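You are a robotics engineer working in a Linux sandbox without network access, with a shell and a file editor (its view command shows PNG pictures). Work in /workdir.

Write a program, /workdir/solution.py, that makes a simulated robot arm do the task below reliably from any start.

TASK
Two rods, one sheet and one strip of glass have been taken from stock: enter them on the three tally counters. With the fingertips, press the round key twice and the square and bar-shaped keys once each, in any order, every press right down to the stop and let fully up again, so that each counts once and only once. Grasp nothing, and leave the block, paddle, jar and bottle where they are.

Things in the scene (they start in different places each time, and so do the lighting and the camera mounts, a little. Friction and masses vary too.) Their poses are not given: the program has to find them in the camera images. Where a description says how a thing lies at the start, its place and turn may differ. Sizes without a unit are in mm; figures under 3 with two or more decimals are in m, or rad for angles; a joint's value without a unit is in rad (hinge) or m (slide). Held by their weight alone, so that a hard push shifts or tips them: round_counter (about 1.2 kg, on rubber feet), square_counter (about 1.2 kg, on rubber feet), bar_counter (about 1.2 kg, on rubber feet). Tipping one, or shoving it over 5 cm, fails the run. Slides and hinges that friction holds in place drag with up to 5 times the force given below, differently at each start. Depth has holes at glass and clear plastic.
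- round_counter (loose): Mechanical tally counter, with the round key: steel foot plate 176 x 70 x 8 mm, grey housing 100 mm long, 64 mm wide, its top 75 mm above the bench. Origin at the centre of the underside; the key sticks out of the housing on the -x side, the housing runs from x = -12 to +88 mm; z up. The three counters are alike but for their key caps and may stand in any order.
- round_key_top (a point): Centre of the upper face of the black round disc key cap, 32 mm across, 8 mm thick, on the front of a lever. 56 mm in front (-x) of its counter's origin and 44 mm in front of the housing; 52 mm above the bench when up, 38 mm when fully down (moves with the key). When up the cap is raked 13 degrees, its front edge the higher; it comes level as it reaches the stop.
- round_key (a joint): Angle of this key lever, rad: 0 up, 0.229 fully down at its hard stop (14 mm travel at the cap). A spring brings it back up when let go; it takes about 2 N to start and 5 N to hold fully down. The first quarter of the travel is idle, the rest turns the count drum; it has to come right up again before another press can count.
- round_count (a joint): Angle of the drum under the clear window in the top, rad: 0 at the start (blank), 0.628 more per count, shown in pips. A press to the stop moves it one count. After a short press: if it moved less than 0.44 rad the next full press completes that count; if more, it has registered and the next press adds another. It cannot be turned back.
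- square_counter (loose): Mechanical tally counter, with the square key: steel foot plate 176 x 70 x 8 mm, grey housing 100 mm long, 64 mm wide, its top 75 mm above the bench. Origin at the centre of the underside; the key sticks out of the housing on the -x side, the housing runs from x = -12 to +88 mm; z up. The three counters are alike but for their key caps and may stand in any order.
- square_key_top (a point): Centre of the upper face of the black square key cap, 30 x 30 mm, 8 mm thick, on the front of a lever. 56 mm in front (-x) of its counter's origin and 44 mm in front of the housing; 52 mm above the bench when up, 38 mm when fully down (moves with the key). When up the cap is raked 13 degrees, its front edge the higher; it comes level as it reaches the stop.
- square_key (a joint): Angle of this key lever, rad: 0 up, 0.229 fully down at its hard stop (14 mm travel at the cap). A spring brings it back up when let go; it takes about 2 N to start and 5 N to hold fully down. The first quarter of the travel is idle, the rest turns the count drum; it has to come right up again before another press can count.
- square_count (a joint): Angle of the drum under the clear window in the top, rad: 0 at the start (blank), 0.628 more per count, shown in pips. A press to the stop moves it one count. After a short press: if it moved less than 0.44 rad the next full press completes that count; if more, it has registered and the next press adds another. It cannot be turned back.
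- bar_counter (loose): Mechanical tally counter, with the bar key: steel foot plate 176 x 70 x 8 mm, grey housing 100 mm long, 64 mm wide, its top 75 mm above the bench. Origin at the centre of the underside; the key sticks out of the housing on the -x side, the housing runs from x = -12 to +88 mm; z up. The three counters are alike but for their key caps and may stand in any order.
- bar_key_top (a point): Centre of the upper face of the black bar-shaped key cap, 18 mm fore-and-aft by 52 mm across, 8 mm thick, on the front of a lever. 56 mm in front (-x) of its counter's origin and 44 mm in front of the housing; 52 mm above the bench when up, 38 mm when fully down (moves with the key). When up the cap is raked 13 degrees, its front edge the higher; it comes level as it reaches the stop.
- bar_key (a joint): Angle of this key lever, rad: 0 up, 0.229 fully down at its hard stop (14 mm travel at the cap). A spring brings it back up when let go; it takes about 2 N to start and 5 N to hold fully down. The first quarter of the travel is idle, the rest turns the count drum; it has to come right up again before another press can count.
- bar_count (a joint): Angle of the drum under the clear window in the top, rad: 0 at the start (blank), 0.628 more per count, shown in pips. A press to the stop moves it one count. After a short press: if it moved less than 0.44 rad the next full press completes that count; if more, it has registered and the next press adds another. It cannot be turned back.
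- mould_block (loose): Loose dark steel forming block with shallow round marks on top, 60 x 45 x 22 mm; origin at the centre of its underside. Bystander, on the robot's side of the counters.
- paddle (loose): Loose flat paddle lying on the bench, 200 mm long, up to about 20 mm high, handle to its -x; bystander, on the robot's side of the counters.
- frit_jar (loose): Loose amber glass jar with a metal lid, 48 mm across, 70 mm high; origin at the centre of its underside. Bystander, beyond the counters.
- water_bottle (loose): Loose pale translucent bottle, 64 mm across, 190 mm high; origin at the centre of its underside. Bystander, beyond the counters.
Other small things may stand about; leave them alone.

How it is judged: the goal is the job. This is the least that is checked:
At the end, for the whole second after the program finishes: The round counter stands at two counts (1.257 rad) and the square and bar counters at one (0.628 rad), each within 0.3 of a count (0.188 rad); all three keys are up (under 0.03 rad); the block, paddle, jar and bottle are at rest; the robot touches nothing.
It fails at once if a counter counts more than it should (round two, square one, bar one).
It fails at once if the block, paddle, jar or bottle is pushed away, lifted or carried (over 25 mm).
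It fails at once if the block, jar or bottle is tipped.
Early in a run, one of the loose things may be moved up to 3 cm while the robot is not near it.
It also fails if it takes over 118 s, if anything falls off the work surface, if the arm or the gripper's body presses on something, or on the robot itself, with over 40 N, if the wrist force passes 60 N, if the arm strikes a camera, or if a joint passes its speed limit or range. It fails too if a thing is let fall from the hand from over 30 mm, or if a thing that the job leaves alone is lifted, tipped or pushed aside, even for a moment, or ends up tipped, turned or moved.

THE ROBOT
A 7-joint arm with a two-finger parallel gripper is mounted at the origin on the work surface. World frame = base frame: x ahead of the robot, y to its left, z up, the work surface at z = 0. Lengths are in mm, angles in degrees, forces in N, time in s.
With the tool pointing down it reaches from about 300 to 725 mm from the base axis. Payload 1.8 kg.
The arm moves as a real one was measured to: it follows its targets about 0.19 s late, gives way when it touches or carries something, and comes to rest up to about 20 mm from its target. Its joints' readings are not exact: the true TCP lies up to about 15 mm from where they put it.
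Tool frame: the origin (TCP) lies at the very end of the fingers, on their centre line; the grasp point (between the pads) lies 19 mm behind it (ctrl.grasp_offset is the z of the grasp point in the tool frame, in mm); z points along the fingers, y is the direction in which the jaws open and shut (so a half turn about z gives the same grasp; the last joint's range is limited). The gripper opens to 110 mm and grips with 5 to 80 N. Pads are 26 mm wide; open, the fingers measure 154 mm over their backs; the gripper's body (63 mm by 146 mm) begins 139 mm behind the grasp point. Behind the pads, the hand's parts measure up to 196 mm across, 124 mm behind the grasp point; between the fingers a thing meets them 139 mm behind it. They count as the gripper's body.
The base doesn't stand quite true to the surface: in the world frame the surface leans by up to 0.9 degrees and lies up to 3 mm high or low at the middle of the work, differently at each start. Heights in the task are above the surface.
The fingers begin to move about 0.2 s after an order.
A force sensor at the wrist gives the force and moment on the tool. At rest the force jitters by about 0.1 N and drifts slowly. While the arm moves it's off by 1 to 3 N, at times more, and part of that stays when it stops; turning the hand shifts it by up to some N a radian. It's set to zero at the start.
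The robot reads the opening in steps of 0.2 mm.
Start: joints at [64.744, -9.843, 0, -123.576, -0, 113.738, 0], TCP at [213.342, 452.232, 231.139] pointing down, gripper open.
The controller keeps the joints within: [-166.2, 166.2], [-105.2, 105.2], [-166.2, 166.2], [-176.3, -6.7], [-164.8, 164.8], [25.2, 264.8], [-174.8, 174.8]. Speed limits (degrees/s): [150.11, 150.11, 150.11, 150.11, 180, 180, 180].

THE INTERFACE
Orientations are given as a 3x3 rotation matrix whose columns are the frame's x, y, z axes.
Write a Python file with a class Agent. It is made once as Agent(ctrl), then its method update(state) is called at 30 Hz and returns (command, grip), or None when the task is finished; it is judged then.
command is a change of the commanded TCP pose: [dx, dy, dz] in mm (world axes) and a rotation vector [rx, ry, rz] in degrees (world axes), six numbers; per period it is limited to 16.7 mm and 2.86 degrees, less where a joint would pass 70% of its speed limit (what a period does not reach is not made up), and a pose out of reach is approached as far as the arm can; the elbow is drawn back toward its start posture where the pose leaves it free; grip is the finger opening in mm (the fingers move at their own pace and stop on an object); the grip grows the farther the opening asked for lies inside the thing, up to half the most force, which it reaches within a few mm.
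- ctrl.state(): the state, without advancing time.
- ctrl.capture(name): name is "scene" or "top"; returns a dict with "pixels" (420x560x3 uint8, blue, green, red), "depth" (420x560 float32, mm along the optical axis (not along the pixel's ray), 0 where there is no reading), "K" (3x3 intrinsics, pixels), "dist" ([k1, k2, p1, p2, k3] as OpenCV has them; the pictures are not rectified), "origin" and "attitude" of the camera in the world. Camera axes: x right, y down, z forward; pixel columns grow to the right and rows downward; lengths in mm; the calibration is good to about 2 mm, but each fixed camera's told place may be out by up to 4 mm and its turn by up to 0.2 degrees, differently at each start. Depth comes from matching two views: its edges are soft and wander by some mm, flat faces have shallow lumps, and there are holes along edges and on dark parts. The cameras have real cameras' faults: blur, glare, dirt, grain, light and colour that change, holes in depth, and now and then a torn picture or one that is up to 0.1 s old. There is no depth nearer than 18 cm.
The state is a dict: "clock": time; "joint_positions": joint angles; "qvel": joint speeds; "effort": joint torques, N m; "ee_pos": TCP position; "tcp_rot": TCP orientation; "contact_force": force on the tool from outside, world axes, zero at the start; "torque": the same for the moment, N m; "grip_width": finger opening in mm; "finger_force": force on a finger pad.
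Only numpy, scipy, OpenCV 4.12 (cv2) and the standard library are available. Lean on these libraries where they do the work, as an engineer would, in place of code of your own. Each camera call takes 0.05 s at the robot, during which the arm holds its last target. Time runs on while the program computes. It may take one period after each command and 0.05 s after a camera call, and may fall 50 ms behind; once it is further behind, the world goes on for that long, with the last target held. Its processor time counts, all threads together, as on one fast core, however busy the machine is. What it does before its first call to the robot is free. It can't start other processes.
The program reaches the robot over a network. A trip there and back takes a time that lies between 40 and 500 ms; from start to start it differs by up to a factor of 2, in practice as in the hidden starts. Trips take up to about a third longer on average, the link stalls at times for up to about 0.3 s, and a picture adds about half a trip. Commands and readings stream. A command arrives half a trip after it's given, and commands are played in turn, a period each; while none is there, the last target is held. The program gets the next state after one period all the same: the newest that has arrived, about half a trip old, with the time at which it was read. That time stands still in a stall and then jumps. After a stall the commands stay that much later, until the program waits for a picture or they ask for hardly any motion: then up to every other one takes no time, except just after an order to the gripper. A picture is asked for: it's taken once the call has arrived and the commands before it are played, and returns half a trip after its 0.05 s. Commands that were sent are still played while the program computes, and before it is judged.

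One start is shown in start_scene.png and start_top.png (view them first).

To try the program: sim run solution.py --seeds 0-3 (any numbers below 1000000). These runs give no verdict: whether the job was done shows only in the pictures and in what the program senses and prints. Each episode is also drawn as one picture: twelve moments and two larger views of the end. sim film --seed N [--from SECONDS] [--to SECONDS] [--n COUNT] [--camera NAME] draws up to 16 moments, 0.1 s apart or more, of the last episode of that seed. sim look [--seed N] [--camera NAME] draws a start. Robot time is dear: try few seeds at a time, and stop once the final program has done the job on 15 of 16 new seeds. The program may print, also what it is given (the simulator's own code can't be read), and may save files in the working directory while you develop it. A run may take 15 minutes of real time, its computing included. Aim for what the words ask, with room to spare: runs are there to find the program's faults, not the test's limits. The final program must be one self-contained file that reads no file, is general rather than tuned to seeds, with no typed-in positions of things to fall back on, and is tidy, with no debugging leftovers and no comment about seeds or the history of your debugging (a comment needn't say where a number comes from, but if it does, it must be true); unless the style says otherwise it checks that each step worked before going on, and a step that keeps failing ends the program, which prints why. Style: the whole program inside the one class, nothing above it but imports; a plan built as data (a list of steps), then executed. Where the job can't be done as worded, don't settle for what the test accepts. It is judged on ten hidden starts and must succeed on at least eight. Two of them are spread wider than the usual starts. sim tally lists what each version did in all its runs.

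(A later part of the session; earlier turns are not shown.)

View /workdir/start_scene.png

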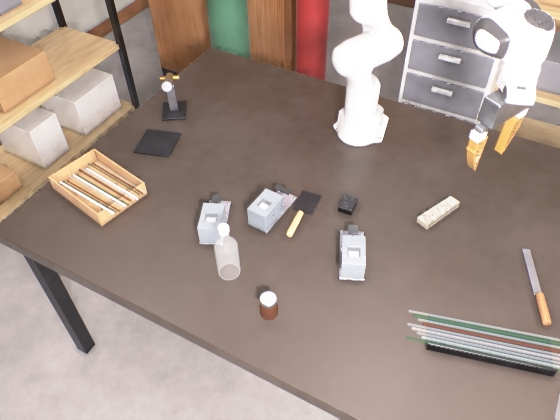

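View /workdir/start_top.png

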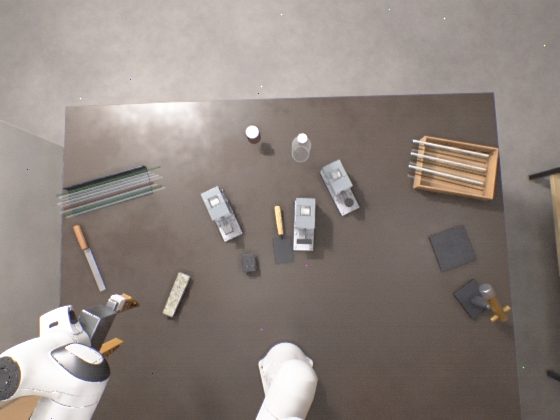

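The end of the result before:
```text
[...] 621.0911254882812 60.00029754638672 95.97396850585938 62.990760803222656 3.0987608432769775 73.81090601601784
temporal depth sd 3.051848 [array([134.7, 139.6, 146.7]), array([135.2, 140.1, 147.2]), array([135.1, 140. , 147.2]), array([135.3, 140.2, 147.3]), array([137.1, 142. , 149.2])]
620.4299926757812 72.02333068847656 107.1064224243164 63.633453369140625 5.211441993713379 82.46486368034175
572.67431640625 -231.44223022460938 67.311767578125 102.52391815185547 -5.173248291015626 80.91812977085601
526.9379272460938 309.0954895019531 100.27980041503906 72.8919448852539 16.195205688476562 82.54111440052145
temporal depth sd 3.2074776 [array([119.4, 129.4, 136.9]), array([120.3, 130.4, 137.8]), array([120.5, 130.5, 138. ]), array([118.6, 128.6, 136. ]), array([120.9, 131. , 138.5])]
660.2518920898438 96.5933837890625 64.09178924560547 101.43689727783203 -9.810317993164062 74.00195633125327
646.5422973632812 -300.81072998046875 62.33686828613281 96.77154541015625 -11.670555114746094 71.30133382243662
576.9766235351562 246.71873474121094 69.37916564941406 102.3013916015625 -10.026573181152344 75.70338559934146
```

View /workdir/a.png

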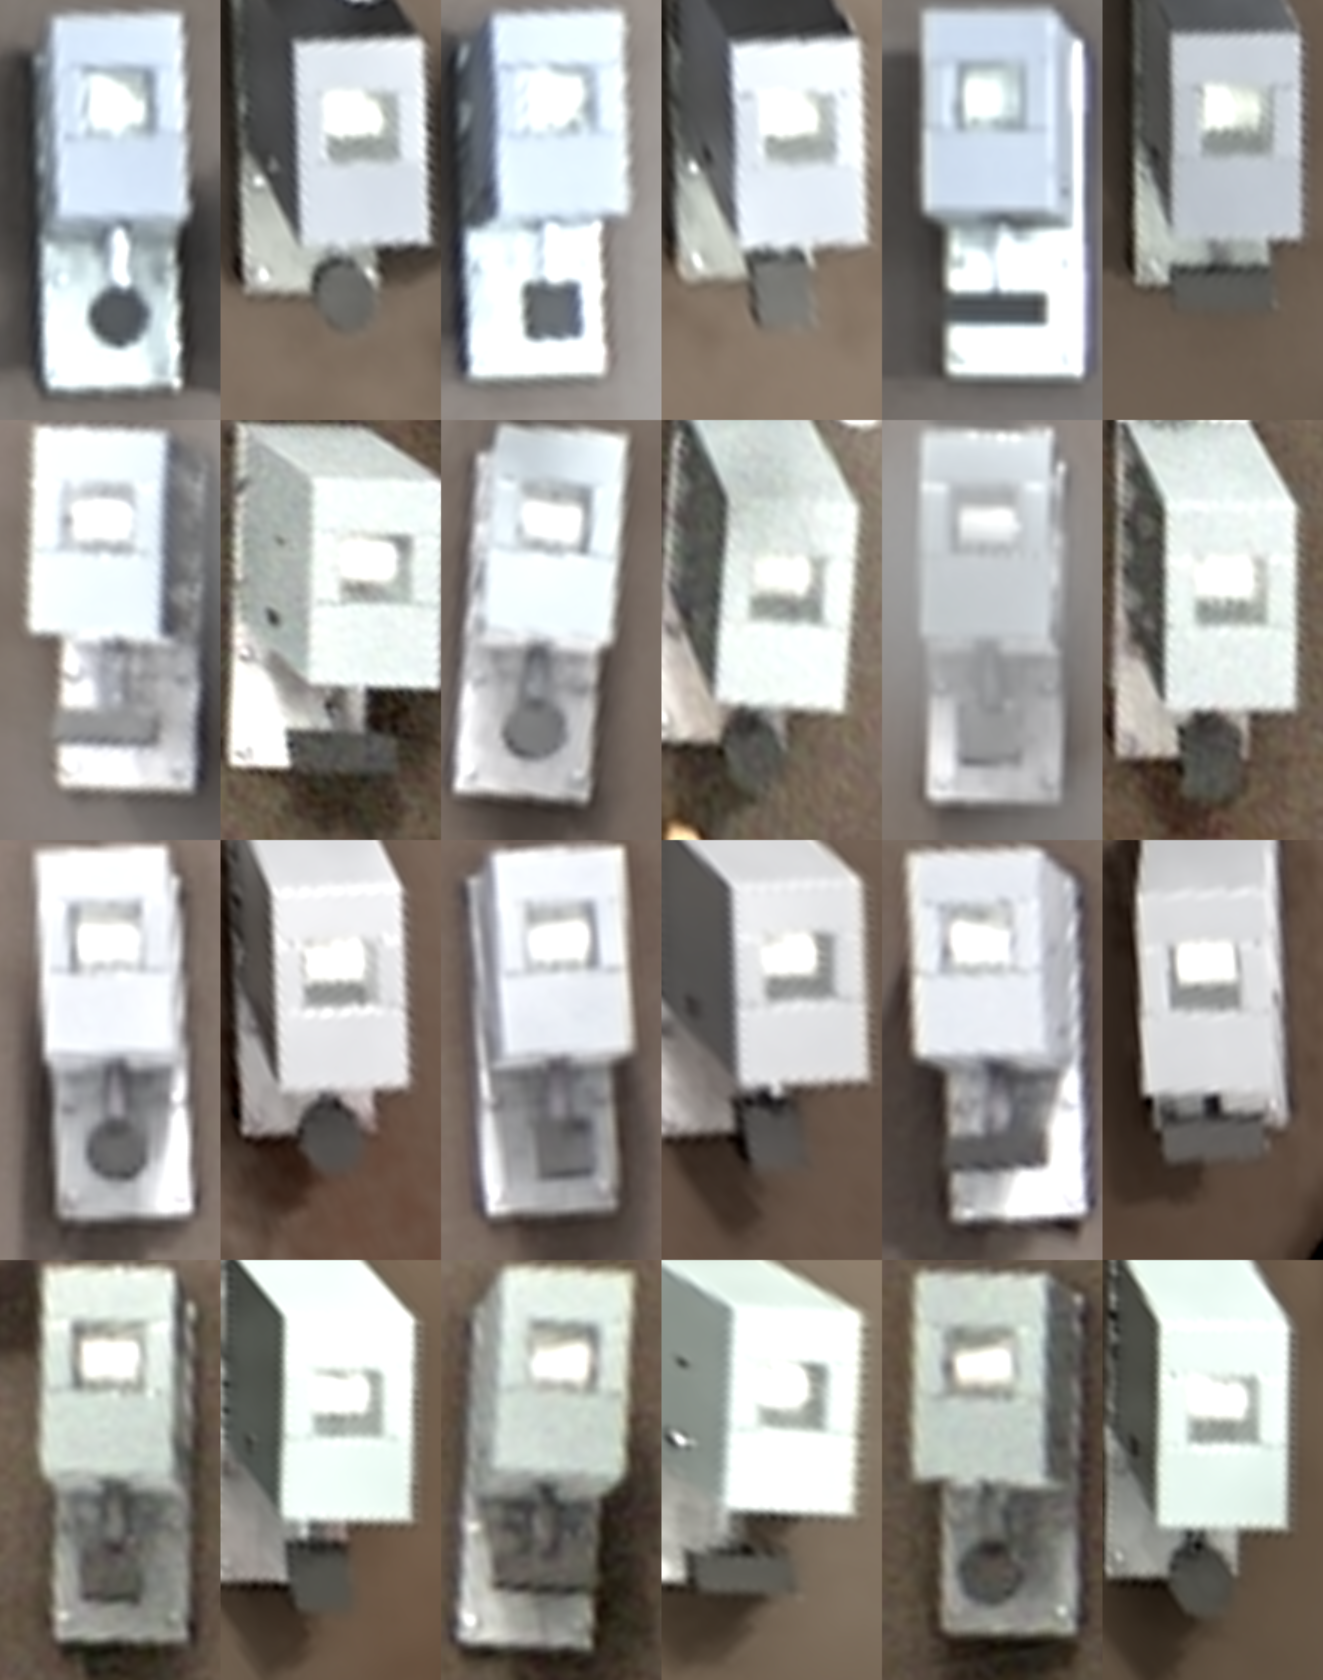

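```bash
cd /workdir; cat > exp1.py <<'E'
import numpy as np, pickle, os, cv2
from scipy import ndimage as ni
from scipy.spatial.transform import Rotation as Rot
def cloud(c,depth):
    K=c['K'];v,u=np.mgrid[:420,:560]
    r=cv2.undistortPoints(np.stack([u,v],-1).reshape(-1,1,2).astype(np.float32),K,c['dist']).reshape(420,560,2)
    return np.dstack([r,np.ones((420,560))])*depth[...,None]@c['attitude'].T+c['origin']
class Agent:
    def __init__(s, ctrl):
        s.c=ctrl; s.g=s.run(); s.log=[]; s.shots=[]; s.grip=110; s.tag=''
    def update(s, st):
        s.st=st
        try: cmd=next(s.g)
        except StopIteration:
            pickle.dump((s.log,s.shots,s.keys),open('data/e1_%d.pkl'%os.getpid(),'wb')); return None
        s.log.append((s.tag,st,s.p.copy()))
        return cmd,s.grip
    def move(s,p,R=None,T=None,v=200):
        R=s.R if R is None else R
        d=np.array(p)-s.p; w=Rot.from_matrix(R@s.R.T).as_rotvec(degrees=True)
        T=T or max(np.linalg.norm(d)/v,np.linalg.norm(w)/40,.4)
        n=int(T*30); u=np.diff((1-np.cos(np.linspace(0,np.pi,n+1)))/2)
        for k in u:
            s.p=s.p+d*k
            yield np.r_[d*k,w*k]
        s.R=R
    def wait(s,T):
        for i in range(int(T*30)): yield np.zeros(6)
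    def shot(s,tag,n=2):
        s.shots.append((tag,{nm:[s.c.capture(nm) for i in range(n)] for nm in('top','scene')},s.c.state()))
    def servo(s,goal):
        for i in range(3):
            yield from s.wait(1)
            e=goal-s.st['ee_pos']; print('err',e.round(1))
            yield from s.move(s.p+e,T=.3)
        yield from s.wait(1)
        print('err',(goal-s.st['ee_pos']).round(1), Rot.from_matrix(s.R@s.st['tcp_rot'].T).as_rotvec(degrees=True))
    def run(s):
        s.p=s.st['ee_pos'].copy(); s.R=s.st['tcp_rot'].copy()
        s.shot('start',3)
        c=s.shots[0][1]['top'][0]; dep=c['depth']; P=cloud(c,dep)
        m=(dep>0)&(P[...,2]>60)&(P[...,2]<95)&(P[...,0]>300)&(abs(P[...,1])<400)
        L,n=ni.label(ni.binary_fill_holes(ni.binary_opening(m,iterations=1)))
        s.keys=[]
        for i in range(1,n+1):
            k=(L==i)&m
            if k.sum()<300: continue
            (cx,cy),(w,h),a=cv2.minAreaRect(P[k][:,:2].astype(np.float32))
            if w<h:a+=90
            a=np.radians((a+90)%180-90)
            s.keys.append((np.array([cx-94*np.cos(a),cy-94*np.sin(a),np.median(P[k][:,2])-23]),a))
        s.keys.sort(key=lambda k:-k[0][1]); s.grip=0
        for j,(k,a) in enumerate(s.keys):
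            R=np.array([[np.cos(a),np.sin(a),0],[np.sin(a),-np.cos(a),0],[0,0,-1]])
            s.tag='go'
            yield from s.move(k+[0,0,110],R)
            yield from s.move(k+[0,0,45],R,v=80)
            s.tag='servo'
            yield from s.servo(k+[0,0,45])
            s.shot('hover%d'%j)
            s.tag='down%d'%j
            yield from s.wait(.5)
            f0=s.st['contact_force'].copy()
            for i in range(400):
                if s.st['contact_force'][2]-f0[2]>12: break
                d=np.array([0,0,-10/30]); s.p=s.p+d
                yield np.r_[d,0,0,0]
            yield from s.wait(1)
            s.shot('down%d'%j,1)
            s.tag='up%d'%j
            yield from s.move(s.p+[0,0,50],T=2.5)
            yield from s.move(k+[0,0,110],v=80)
        yield from s.move(k+[-200,0,150])
        yield from s.wait(.5)
        s.shot('end',3)
E
time sim run exp1.py --seeds 0; ls data pics
```

```text
seed 0: ran (82.85 s)
  peaks (forces smoothed over 0.04 s; joint_speed as a share of its limit): {'wrist_N': 16.92, 'joint_speed': 0.45}
  printed:
    err [4.  4.3 2.5]
    err [ 2.8 -3.6  0.1]
    err [ 0.4 -0.1 -0.4]
    err [ 0.3  0.1 -0.2] [-0.05415838 -0.69645702 -0.30083364]
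    err [ 5.4 -2.   1.3]
    err [ 2.7  0.4 -0.3]
    err [ 0.9 -0.5 -1.7]
    err [0.9 0.  0.2] [-0.1553102  -0.66861417  0.93010257]
    err [ 5.4 -1.2  1.5]
    err [ 2.2 -2.  -0.4]
    err [ 0.7 -1.1 -1.7]
    err [ 0.6 -0.7 -0.1] [-0.17401176 -0.56654565  0.74765859]
seed 0 drawn, picture: /workdir/pics/film_5_0.png
1 run
data:
e1_3531.pkl
g0_884.pkl
g1_885.pkl
g2_889.pkl
g3_888.pkl

pics:
film_5_0.png

real	4m9.969s
user	0m0.063s
sys	0m0.022s
```

```bash
cd /workdir; cat > v3.py <<'E'
import pickle,glob,cv2,numpy as np
def proj(c,P):
    R=c['attitude'].T
    return cv2.projectPoints(P.reshape(-1,3).astype(float),cv2.Rodrigues(R)[0],-R@c['origin'],c['K'],c['dist'])[0].reshape(P.shape[:-1]+(2,))
log,shots,keys=pickle.load(open(glob.glob('data/e1*')[0],'rb'))
rows=[]
for tag,im,st in shots[:7:1]:
    if tag in('down1','down2'):continue
    row=[]
    for nm in('scene','top'):
        c=im[nm][0]; u,v=proj(c,st['ee_pos']).round().astype(int)
        I=np.mean([x['pixels'] for x in im[nm]],0).astype(np.uint8)
        I=cv2.getRectSubPix(I,(101,81),(float(u),float(v-15)));I=cv2.resize(I,None,fx=5,fy=5,interpolation=cv2.INTER_CUBIC)
        cv2.circle(I,(252,277),3,(0,0,255),-1);row.append(I)
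        if nm=='scene':
            D=cv2.getRectSubPix(c['depth'],(101,81),(float(u),float(v-15)));d0=((st['ee_pos']-c['origin'])@c['attitude'])[2]
            Z=cv2.applyColorMap(np.clip((D-d0)+128,0,255).astype(np.uint8),cv2.COLORMAP_TURBO);Z[D==0]=0
            row.append(cv2.resize(Z,None,fx=5,fy=5,interpolation=0))
    rows.append(np.hstack(row))
cv2.imwrite('a.png',np.vstack(rows))
print(keys)
for tag in('down0','up0','down1','down2'):
    print(tag)
    for t,st,p in [l for l in log if l[0]==tag][::5]:
        print('%.2f'%st['clock'],(st['ee_pos']).round(1),p[2].round(1),st['contact_force'].round(1),st['torque'].round(2),st['grip_width'])
E
python3 v3.py; python3 -c "import matplotlib"
```

View /workdir/a.png

View /workdir/pics/film_5_0.png

```text
[(array([570.54875387, 238.024443  ,  50.30020826]), np.float64(-0.5200870648058932)), (array([525.6464463 ,  57.06752819,  50.19684874]), np.float64(0.032819831878241376)), (array([ 531.63158387, -150.60067319,   47.56211505]), np.float64(0.24930886268105518))]
down0
11.72 [570.2 237.9  95.5] 97.5 [ 0.3 -0.6  0. ] [-0.   -0.1  -0.01] 0.4
14.53 [570.2 237.9  95.5] 97.5 [ 0.6 -0.6  0.1] [-0.   -0.11 -0.01] 0.4
14.71 [570.3 237.9  95.5] 97.5 [ 0.5 -0.6 -0.1] [ 0.   -0.1  -0.01] 0.4
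14.88 [570.3 237.9  95.5] 97.2 [ 0.2 -0.6 -0.2] [-0.   -0.1  -0.01] 0.4
15.05 [570.3 237.9  95.5] 95.5 [ 0.4 -0.7  0.1] [-0.   -0.1  -0.01] 0.4
15.22 [570.2 238.   95.5] 93.9 [ 0.4 -0.6 -0.2] [-0.01 -0.1  -0.01] 0.4
15.38 [570.2 238.   95.5] 92.2 [ 0.4 -0.6 -0.1] [-0.   -0.11 -0.01] 0.4
15.55 [570.3 237.9  95.5] 90.5 [ 0.4 -0.8 -0.2] [ 0.   -0.11  0.  ] 0.4
15.70 [570.3 237.9  95.5] 88.9 [ 0.2 -0.6  0.1] [-0.01 -0.11 -0.01] 0.4
15.88 [570.  237.8  94.9] 87.2 [ 0.5 -0.6 -0.1] [-0.01 -0.11 -0.01] 0.4
16.04 [569.5 237.6  93.5] 85.5 [ 0.5 -0.9  0.1] [-0.01 -0.11 -0.01] 0.4
16.22 [569.2 237.4  91.7] 83.9 [ 0.4 -0.7  0. ] [-0.   -0.12 -0.01] 0.4
16.38 [569.4 237.4  90.1] 82.2 [ 0.  -1.  -0.1] [ 0.   -0.12 -0.  ] 0.4
16.52 [569.7 237.5  88.7] 80.5 [ 0.4 -0.4  0.1] [ 0.01 -0.12 -0.01] 0.4
16.71 [570.  237.6  87. ] 78.9 [ 0.5 -0.4  0.1] [ 0.01 -0.12  0.  ] 0.4
16.86 [570.2 237.7  85.7] 77.2 [ 0.5 -0.7  0.1] [-0.   -0.13 -0.01] 0.4
17.04 [570.5 237.8  84.3] 75.5 [ 0.2 -1.   0.4] [-0.   -0.12 -0.02] 0.4
17.20 [570.8 237.8  82.8] 73.9 [ 0.5 -0.9  0.1] [-0.   -0.12 -0.01] 0.4
17.37 [571.  237.9  81.2] 72.2 [ 0.3 -0.8 -0.2] [-0.01 -0.13 -0.01] 0.4
17.55 [571.3 238.   79.4] 70.5 [ 0.4 -0.7 -0.4] [-0.01 -0.11 -0.  ] 0.4
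17.70 [571.5 238.1  78. ] 68.9 [ 0.2 -0.7 -0.2] [-0.   -0.12 -0.01] 0.4
17.87 [571.8 238.2  76.5] 67.2 [ 0.4 -0.6 -0. ] [ 0.   -0.12 -0.01] 0.4
18.05 [571.9 238.2  74.6] 65.5 [ 0.5 -0.7  0.2] [ 0.   -0.13 -0.01] 0.4
18.21 [571.9 238.2  73. ] 63.9 [ 0.  -0.7 -0.3] [-0.   -0.12  0.  ] 0.4
18.38 [571.9 238.2  71.3] 62.2 [ 0.7 -0.4  0.2] [ 0.   -0.13 -0.01] 0.4
18.53 [571.9 238.2  69.8] 60.5 [ 0.4 -0.8  0.3] [-0.   -0.13 -0.02] 0.4
18.68 [571.9 238.2  68.3] 58.9 [ 0.2 -0.5  0. ] [ 0.   -0.12 -0.01] 0.4
18.88 [571.9 238.1  66.3] 57.2 [ 0.6 -0.6  0.1] [-0.01 -0.13 -0.01] 0.4
19.02 [571.9 238.2  65. ] 55.5 [ 0.5 -1.  -0.1] [-0.   -0.12 -0.01] 0.4
19.19 [572.  238.2  63.4] 53.9 [ 0.1 -0.6  1.1] [-0.02 -0.03 -0.  ] 0.4
19.38 [572.1 238.2  63.3] 52.2 [-0.1 -0.6  1.7] [-0.05  0.04 -0.  ] 0.4
19.55 [572.  238.2  62.7] 50.5 [ 0.  -0.8  1.5] [-0.02  0.04 -0.01] 0.4
19.70 [571.8 238.4  61.5] 48.9 [ 0.1 -0.7  1.5] [-0.    0.06 -0.01] 0.4
19.86 [571.7 238.5  59.9] 47.2 [-0.1 -0.8  2. ] [ 0.    0.09 -0.  ] 0.4
20.04 [571.6 238.6  59. ] 45.5 [-0.5 -0.7  3.6] [-0.06  0.23 -0.  ] 0.4
20.20 [571.6 238.6  58.8] 43.9 [-0.4 -0.9  3.6] [-0.04  0.24 -0.01] 0.4
20.38 [571.5 238.7  57.6] 42.2 [-0.4 -0.8  3.6] [-0.03  0.26 -0.01] 0.4
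20.54 [571.4 238.7  56.1] 40.5 [-0.5 -0.8  3.9] [-0.02  0.28 -0.  ] 0.4
20.71 [571.2 238.8  54.5] 38.9 [-0.5 -0.5  3.4] [-0.    0.29 -0.01] 0.4
20.88 [571.2 238.9  53. ] 37.2 [-0.6 -0.9  4. ] [-0.01  0.31 -0.01] 0.4
21.03 [571.1 238.9  51.7] 35.5 [-0.8 -0.6  4. ] [-0.01  0.33 -0.01] 0.4
21.18 [571.2 238.9  50.5] 33.9 [-0.9 -0.5  4.3] [-0.02  0.34 -0.01] 0.4
21.37 [571.2 238.9  49. ] 32.2 [-0.9 -0.6  4.5] [-0.02  0.35 -0.01] 0.4
21.55 [571.3 238.9  47.5] 30.5 [-1.5 -0.4  5.6] [-0.05  0.44 -0.  ] 0.4
21.72 [571.3 239.   47.4] 28.9 [-1.1 -0.8  6.3] [-0.1   0.55 -0.01] 0.4
21.88 [571.3 238.9  47.3] 27.2 [-1.5 -1.1  6.6] [-0.12  0.61 -0.01] 0.4
22.05 [571.3 239.   47.1] 25.5 [-1.8 -1.   8.1] [-0.16  0.7  -0.01] 0.4
22.20 [571.4 239.   47. ] 23.9 [-1.9 -1.   8.8] [-0.19  0.78 -0.01] 0.4
22.37 [571.4 239.   46.9] 22.2 [-2.1 -0.8  9.9] [-0.22  0.87 -0.01] 0.4
22.52 [571.3 239.   46.7] 20.5 [-2.4 -1.2 10.6] [-0.26  0.95 -0.  ] 0.4
22.70 [571.4 239.   46.6] 18.9 [-2.7 -1.2 11.4] [-0.29  1.04 -0.01] 0.4
22.88 [571.4 239.   46.5] 18.9 [-3.  -1.2 12.6] [-0.33  1.13  0.  ] 0.4
23.03 [571.4 239.   46.4] 18.9 [-3.2 -1.5 13.6] [-0.36  1.22 -0.01] 0.4
23.21 [571.4 239.   46.3] 18.9 [-3.3 -1.6 14.4] [-0.4   1.31 -0.01] 0.4
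23.38 [571.4 239.   46.2] 18.9 [-3.6 -1.5 15. ] [-0.43  1.39 -0.01] 0.4
23.55 [571.4 239.1  46.2] 18.9 [-3.6 -1.7 15.3] [-0.42  1.38 -0.01] 0.4
23.68 [571.4 239.   46.2] 18.9 [-3.5 -1.6 15.4] [-0.43  1.39 -0.  ] 0.4
up0
23.73 [571.4 239.1  46.1] 18.9 [-3.7 -1.8 15.1] [-0.42  1.38  0.  ] 0.4
25.23 [571.4 239.1  46.2] 19.7 [-3.5 -1.9 15.1] [-0.42  1.38 -0.  ] 0.4
25.41 [571.4 239.1  46.2] 21.5 [-3.6 -1.5 15.1] [-0.43  1.39 -0.  ] 0.4
25.56 [571.4 239.1  46.2] 24.3 [-3.7 -1.6 14.9] [-0.43  1.39 -0.  ] 0.4
25.73 [571.4 239.1  46.2] 27.9 [-3.6 -1.8 15.4] [-0.42  1.38  0.  ] 0.4
25.88 [571.4 239.1  46.2] 32.3 [-3.6 -1.5 15.4] [-0.42  1.37 -0.  ] 0.4
26.06 [571.4 239.   46.2] 37.1 [-3.7 -1.9 15.4] [-0.43  1.38 -0.01] 0.4
26.24 [571.5 239.1  46.3] 42.3 [-3.9 -1.9 14.1] [-0.46  1.43 -0.  ] 0.4
26.41 [571.6 239.2  46.6] 47.5 [-3.9 -2.  12.1] [-0.49  1.47 -0.01] 0.4
26.57 [571.7 239.2  46.9] 52.6 [-4.1 -2.2 10.3] [-0.51  1.49 -0.  ] 0.4
26.73 [571.8 239.3  47.2] 57.3 [-3.8 -2.1  8. ] [-0.48  1.39 -0.01] 0.4
26.88 [572.  239.3  47.6] 61.4 [-3.3 -1.8  5.5] [-0.38  1.13 -0.01] 0.4
26.92 [572.1 239.3  47.7] 64.7 [-2.8 -1.7  4.9] [-0.35  1.01  0.01] 0.4
27.23 [573.2 239.6  50.1] 67.1 [-1.3 -1.   2.3] [-0.19  0.51 -0.01] 0.4
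27.40 [574.6 240.   52.9] 68.5 [-0.7 -1.1  2.5] [-0.13  0.35 -0.  ] 0.4
27.54 [575.4 240.2  54.1] 69.1 [-0.6 -1.1  2.1] [-0.15  0.35 -0.01] 0.4
27.73 [577.  240.6  56.9] 75.7 [-0.7 -1.1  1.9] [-0.17  0.3   0.  ] 0.4
27.91 [577.6 240.6  60.4] 90.5 [-0.2 -1.5  1.8] [-0.18  0.25  0.01] 0.4
28.05 [577.9 240.5  62.6] 110.4 [-0.5 -1.2  2. ] [-0.19  0.21  0.01] 0.4
28.23 [578.1 240.5  63.7] 131.1 [ 0.1 -0.9  0.7] [-0.09  0.06 -0.01] 0.4
28.39 [578.3 240.6  64.2] 148.4 [ 0.2 -0.8 -0.2] [-0.05 -0.03  0.  ] 0.4
28.42 [578.4 240.7  64.5] 158.6 [-0.1 -0.6 -0.1] [-0.04 -0.06 -0.01] 0.4
down1
35.30 [524.8  57.1  95. ] 94.4 [ 0.2 -0.3 -0.1] [-0.02 -0.07 -0.01] 0.4
38.14 [524.9  57.2  95.1] 94.4 [ 0.2 -0.5 -0. ] [-0.02 -0.07 -0.01] 0.4
38.33 [524.9  57.2  95.1] 94.4 [ 0.4 -0.3  0.1] [-0.02 -0.07 -0.  ] 0.4
38.48 [524.9  57.2  95.1] 94.1 [ 0.4 -0.3 -0.2] [-0.02 -0.06 -0.01] 0.4
38.66 [524.9  57.3  95.1] 92.4 [ 0.2 -0.3  0.1] [-0.02 -0.07 -0.  ] 0.4
38.83 [524.9  57.3  95.1] 90.8 [ 0.4 -0.4 -0.2] [-0.02 -0.07 -0.01] 0.4
38.99 [524.9  57.3  95.1] 89.1 [ 0.3 -0.3 -0. ] [-0.02 -0.07 -0.01] 0.4
39.16 [524.9  57.3  94.8] 87.4 [ 0.3 -0.3 -0. ] [-0.02 -0.07 -0.01] 0.4
39.33 [525.1  57.3  93.6] 85.8 [ 0.2 -0.1  0.2] [-0.01 -0.07 -0.01] 0.4
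39.49 [525.5  57.3  91.9] 84.1 [ 0.3 -0.4 -0.1] [-0.02 -0.07  0.  ] 0.4
39.67 [525.7  57.3  90.1] 82.4 [ 0.3 -0.4  0.2] [-0.03 -0.08 -0.  ] 0.4
39.83 [526.1  57.3  88.6] 80.8 [ 0.6 -0.2  0. ] [-0.01 -0.08 -0.01] 0.4
39.99 [526.4  57.3  87.2] 79.1 [ 0.7 -0.3 -0.1] [-0.02 -0.07 -0.01] 0.4
40.17 [526.7  57.3  85.6] 77.4 [ 0.6 -0.1  0.1] [-0.01 -0.08 -0.01] 0.4
40.30 [527.   57.4  84.4] 75.8 [ 0.2 -0.1  0. ] [-0.02 -0.08 -0.01] 0.4
40.49 [527.3  57.4  82.6] 74.1 [ 0.6 -0.3 -0.1] [-0.01 -0.08 -0.01] 0.4
40.67 [527.7  57.4  80.9] 72.4 [ 0.5 -0.2  0. ] [-0.01 -0.08  0.  ] 0.4
40.83 [527.9  57.4  79.4] 70.8 [ 0.3 -0.1 -0.1] [-0.01 -0.07 -0.01] 0.4
40.98 [528.2  57.4  78. ] 69.1 [ 0.2 -0.4 -0.2] [-0.01 -0.07 -0.  ] 0.4
41.16 [528.5  57.4  76.3] 67.4 [ 0.6 -0.6  0.2] [-0.02 -0.07 -0.01] 0.4
41.33 [528.8  57.4  74.7] 65.8 [ 0.5 -0.2  0. ] [-0.02 -0.08 -0.01] 0.4
41.49 [529.1  57.4  73.2] 64.1 [ 0.4 -0.3 -0.3] [-0.01 -0.07 -0.  ] 0.4
41.66 [529.4  57.4  71.6] 62.4 [ 0.5 -0.  -0.1] [-0.01 -0.08 -0.  ] 0.4
41.83 [529.6  57.4  70. ] 60.8 [ 0.2 -0.4  0. ] [-0.02 -0.08 -0.01] 0.4
42.00 [529.7  57.4  68.3] 59.1 [ 0.6 -0.4  0.1] [-0.02 -0.08 -0.01] 0.4
42.16 [529.7  57.4  66.6] 57.4 [ 0.6 -0.4 -0.2] [-0.01 -0.08 -0.01] 0.4
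42.33 [529.7  57.4  65. ] 55.8 [ 0.6 -0.6  0.2] [-0.03 -0.08 -0.  ] 0.4
42.48 [529.7  57.4  63.5] 54.1 [ 0.7 -0.6 -0.1] [-0.01 -0.08 -0.  ] 0.4
42.67 [529.7  57.4  62. ] 52.4 [ 0.2 -0.5  1.5] [-0.01  0.07 -0.01] 0.4
42.83 [529.8  57.4  61.8] 50.8 [ 0.3 -0.5  1.6] [-0.02  0.11 -0.01] 0.4
42.99 [529.6  57.4  61.1] 49.1 [ 0.1 -0.1  1.7] [-0.01  0.12 -0.01] 0.4
43.16 [529.4  57.4  59.5] 47.4 [-0.  -0.1  1.7] [-0.01  0.16 -0.  ] 0.4
43.32 [529.2  57.4  57.8] 45.8 [-0.3 -0.3  2.3] [ 0.01  0.21 -0.  ] 0.4
43.48 [529.2  57.5  57.3] 44.1 [-0.6 -0.3  3.6] [-0.01  0.37 -0.  ] 0.4
43.66 [529.2  57.4  57.1] 42.4 [-1.  -0.3  4.3] [-0.01  0.43  0.  ] 0.4
43.83 [529.2  57.4  56.8] 40.8 [-1.  -0.   5.3] [-0.01  0.54  0.  ] 0.4
43.88 [529.2  57.5  56.7] 39.1 [-1.  -0.5  5.3] [-0.01  0.55  0.01] 0.4
44.17 [529.1  57.5  56.3] 37.4 [-1.2 -0.3  6.8] [-0.02  0.73  0.  ] 0.4
44.33 [529.1  57.5  55.9] 35.8 [-1.8 -0.6  6.8] [-0.02  0.75 -0.  ] 0.4
44.49 [529.   57.5  55. ] 34.1 [-1.5 -0.4  7. ] [-0.01  0.75  0.  ] 0.4
44.67 [528.8  57.5  53.3] 32.4 [-1.5 -0.4  7.3] [-0.    0.76  0.01] 0.4
44.82 [528.8  57.5  51.8] 30.8 [-1.6 -0.4  7.3] [-0.    0.79  0.  ] 0.4
45.00 [528.8  57.6  50.2] 29.1 [-1.5 -0.3  7.5] [0.01 0.81 0.01] 0.4
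45.16 [528.8  57.6  49. ] 27.4 [-1.9 -0.5  7.7] [ 0.    0.83 -0.  ] 0.4
45.32 [528.9  57.6  48. ] 25.8 [-2.  -0.2  7.7] [0.01 0.88 0.  ] 0.4
45.49 [528.9  57.6  46.8] 24.1 [-2.  -0.7  8.5] [0.01 0.89 0.  ] 0.4
45.67 [529.   57.7  45.6] 22.4 [-2.6 -0.2  8.7] [0.01 0.93 0.  ] 0.4
45.81 [529.   57.7  45.1] 20.8 [-2.9 -0.4 10.9] [-0.01  1.18  0.01] 0.4
45.99 [529.   57.7  45. ] 19.1 [-3.2 -0.3 11.3] [0.01 1.2  0.01] 0.4
46.17 [529.   57.7  44.9] 18.1 [-3.4 -0.4 12.5] [-0.01  1.34  0.01] 0.4
46.33 [529.   57.7  44.8] 18.1 [-3.7 -0.5 13.5] [-0.01  1.46  0.02] 0.4
46.50 [529.   57.7  44.7] 18.1 [-4.4 -0.6 14.5] [-0.03  1.58  0.02] 0.4
46.63 [529.1  57.7  44.6] 18.1 [-4.2 -0.6 15.6] [-0.03  1.68  0.01] 0.4
46.83 [529.1  57.7  44.6] 18.1 [-4.6 -0.5 16.3] [-0.03  1.76  0.02] 0.4
46.99 [529.1  57.7  44.6] 18.1 [-4.6 -0.5 16.1] [-0.04  1.76  0.02] 0.4
down2
58.82 [ 531.  -149.9   92.6] 92.0 [0.4 0.1 0.1] [-0.03 -0.04 -0.01] 0.4
61.68 [ 531.2 -149.7   92.7] 92.0 [ 0.5  0.  -0.2] [-0.04 -0.04 -0.  ] 0.4
61.83 [ 531.1 -149.7   92.6] 92.0 [ 0.6  0.1 -0.3] [-0.04 -0.04 -0.01] 0.4
62.02 [ 531.2 -149.7   92.7] 91.6 [ 0.6 -0.1 -0. ] [-0.04 -0.05 -0.  ] 0.4
62.19 [ 531.2 -149.7   92.7] 90.0 [ 0.4  0.1 -0.1] [-0.04 -0.05 -0.01] 0.4
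62.36 [ 531.2 -149.7   92.7] 88.3 [ 0.7 -0.2 -0. ] [-0.04 -0.04 -0.  ] 0.4
62.53 [ 531.2 -149.6   92.6] 86.6 [0.2 0.  0. ] [-0.03 -0.04 -0.01] 0.4
62.68 [ 531.1 -149.6   92.5] 85.0 [ 0.6 -0.1  0. ] [-0.04 -0.04 -0.  ] 0.4
62.87 [ 530.9 -149.5   91.3] 83.3 [ 0.4 -0.1 -0. ] [-0.04 -0.04  0.  ] 0.4
63.02 [ 531.1 -149.6   89.7] 81.6 [ 0.1 -0.2  0.2] [-0.04 -0.05 -0.01] 0.4
63.19 [ 531.4 -149.6   87.9] 80.0 [ 0.6 -0.   0.2] [-0.04 -0.05 -0.  ] 0.4
63.36 [ 531.7 -149.7   86.3] 78.3 [ 0.4 -0.3 -0. ] [-0.04 -0.04 -0.01] 0.4
63.52 [ 532.  -149.8   84.8] 76.6 [ 0.2 -0.2  0.3] [-0.04 -0.05 -0.01] 0.4
63.68 [ 532.3 -149.9   83.4] 75.0 [ 0.4 -0.4  0. ] [-0.05 -0.04 -0.  ] 0.4
63.85 [ 532.6 -150.    81.8] 73.3 [ 0.5 -0.  -0.1] [-0.04 -0.05 -0.  ] 0.4
64.03 [ 532.9 -150.1   80.2] 71.6 [ 0.2 -0.   0.2] [-0.05 -0.06 -0.01] 0.4
64.20 [ 533.1 -150.2   78.5] 70.0 [ 0.1 -0.2  0. ] [-0.05 -0.05 -0.01] 0.4
64.37 [ 533.5 -150.2   77. ] 68.3 [ 0.  -0.2  0.4] [-0.05 -0.05  0.  ] 0.4
64.53 [ 533.7 -150.3   75.5] 66.6 [0.3 0.2 0.1] [-0.05 -0.05 -0.01] 0.4
64.69 [ 533.9 -150.4   73.9] 65.0 [ 0.5 -0.   0.2] [-0.04 -0.04 -0.  ] 0.4
64.83 [ 534.2 -150.5   72.6] 63.3 [ 0.4 -0.2  0.1] [-0.05 -0.05 -0.  ] 0.4
65.02 [ 534.5 -150.6   70.8] 61.6 [ 0.3 -0.2  0.1] [-0.05 -0.05 -0.01] 0.4
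65.17 [ 534.7 -150.6   69.4] 60.0 [ 0.2 -0.2  0.1] [-0.05 -0.06 -0.  ] 0.4
65.35 [ 535.  -150.7   67.7] 58.3 [ 0.4 -0.2  0.3] [-0.04 -0.05 -0.  ] 0.4
65.53 [ 535.2 -150.9   65.9] 56.6 [ 0.5 -0.1  0.2] [-0.04 -0.05 -0.  ] 0.4
65.57 [ 535.3 -150.8   65.6] 55.0 [ 0.3 -0.2  0.4] [-0.05 -0.06 -0.01] 0.4
65.86 [ 535.5 -150.9   62.7] 53.3 [ 0.4 -0.2  0.2] [-0.05 -0.05 -0.  ] 0.4
66.03 [ 535.4 -150.9   61.1] 51.6 [ 0.5 -0.1 -0.1] [-0.04 -0.05 -0.01] 0.4
66.19 [ 535.5 -150.9   60.3] 50.0 [ 0.6 -0.2  0.3] [-0.04 -0.02 -0.01] 0.4
66.37 [ 535.6 -150.9   59.8] 48.3 [ 0.2 -0.   1.2] [-0.    0.08 -0.01] 0.4
66.53 [ 535.5 -150.9   59.5] 46.6 [ 0.  -0.3  1.7] [-0.01  0.12 -0.01] 0.4
66.70 [ 535.4 -150.9   58.4] 45.0 [ 0.1 -0.4  2.1] [-0.01  0.14  0.  ] 0.4
66.84 [ 535.2 -150.9   57. ] 43.3 [-0.3 -0.3  1.9] [-0.01  0.18 -0.01] 0.4
67.03 [ 535.1 -151.    55.3] 41.6 [-0.3 -0.1  3.5] [0.03 0.33 0.  ] 0.4
67.18 [ 535.1 -151.    55.2] 40.0 [-0.5  0.1  3.5] [ 0.05  0.38 -0.  ] 0.4
67.36 [ 535.1 -150.9   55. ] 38.3 [-1.  -0.   4.7] [ 0.07  0.44 -0.  ] 0.4
67.53 [ 535.  -151.    54.7] 36.6 [-0.9  0.2  5.6] [ 0.09  0.53 -0.  ] 0.4
67.69 [ 535.  -151.    54.3] 35.0 [-1.   0.   5.6] [ 0.09  0.56 -0.  ] 0.4
67.85 [ 534.9 -151.    53.2] 33.3 [-0.9  0.3  5.9] [ 0.1   0.58 -0.  ] 0.4
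68.03 [ 534.7 -151.    51.3] 31.6 [-1.2 -0.   5.9] [0.11 0.6  0.  ] 0.4
68.20 [ 534.7 -151.    49.7] 30.0 [-1.7  0.1  6.1] [ 0.11  0.61 -0.  ] 0.4
68.36 [ 534.7 -151.    48.3] 28.3 [-1.2  0.2  6. ] [0.13 0.64 0.  ] 0.4
68.53 [ 534.7 -151.    47.1] 26.6 [-1.1  0.   6.6] [0.14 0.66 0.  ] 0.4
68.70 [ 534.8 -150.9   45.9] 25.0 [-1.6  0.1  6.8] [0.17 0.69 0.01] 0.4
68.83 [ 534.8 -150.9   45.1] 23.3 [-1.8  0.4  7. ] [0.18 0.71 0.01] 0.4
69.02 [ 534.9 -150.9   43.9] 21.6 [-1.7  0.3  7.5] [0.22 0.73 0.01] 0.4
69.19 [ 534.9 -150.9   43.7] 20.0 [-2.3  0.5  9.4] [0.27 0.94 0.  ] 0.4
69.36 [ 535.  -150.9   43.6] 18.3 [-2.7  0.6 10. ] [0.3  1.02 0.  ] 0.4
69.53 [ 535.  -150.9   43.5] 16.6 [-2.9  0.6 11.2] [0.34 1.12 0.01] 0.4
69.69 [ 535.  -150.9   43.3] 15.6 [-3.2  0.6 12.4] [0.38 1.23 0.01] 0.4
69.87 [ 535.  -150.9   43.3] 15.6 [-3.2  0.7 13.2] [0.41 1.34 0.02] 0.4
70.01 [ 535.  -150.9   43.1] 15.6 [-3.5  0.9 14.3] [0.45 1.44 0.01] 0.4
70.18 [ 535.  -150.9   43. ] 15.6 [-3.7  1.2 15.4] [0.48 1.56 0.02] 0.4
70.34 [ 535.  -150.9   43. ] 15.6 [-4.3  1.1 16.3] [0.51 1.66 0.02] 0.4
70.53 [ 535.  -150.9   43. ] 15.6 [-4.1  1.1 16.2] [0.51 1.66 0.01] 0.4
Traceback (most recent call last):
  File "<string>", line 1, in <module>
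    import matplotlib
ModuleNotFoundError: No module named 'matplotlib'
```

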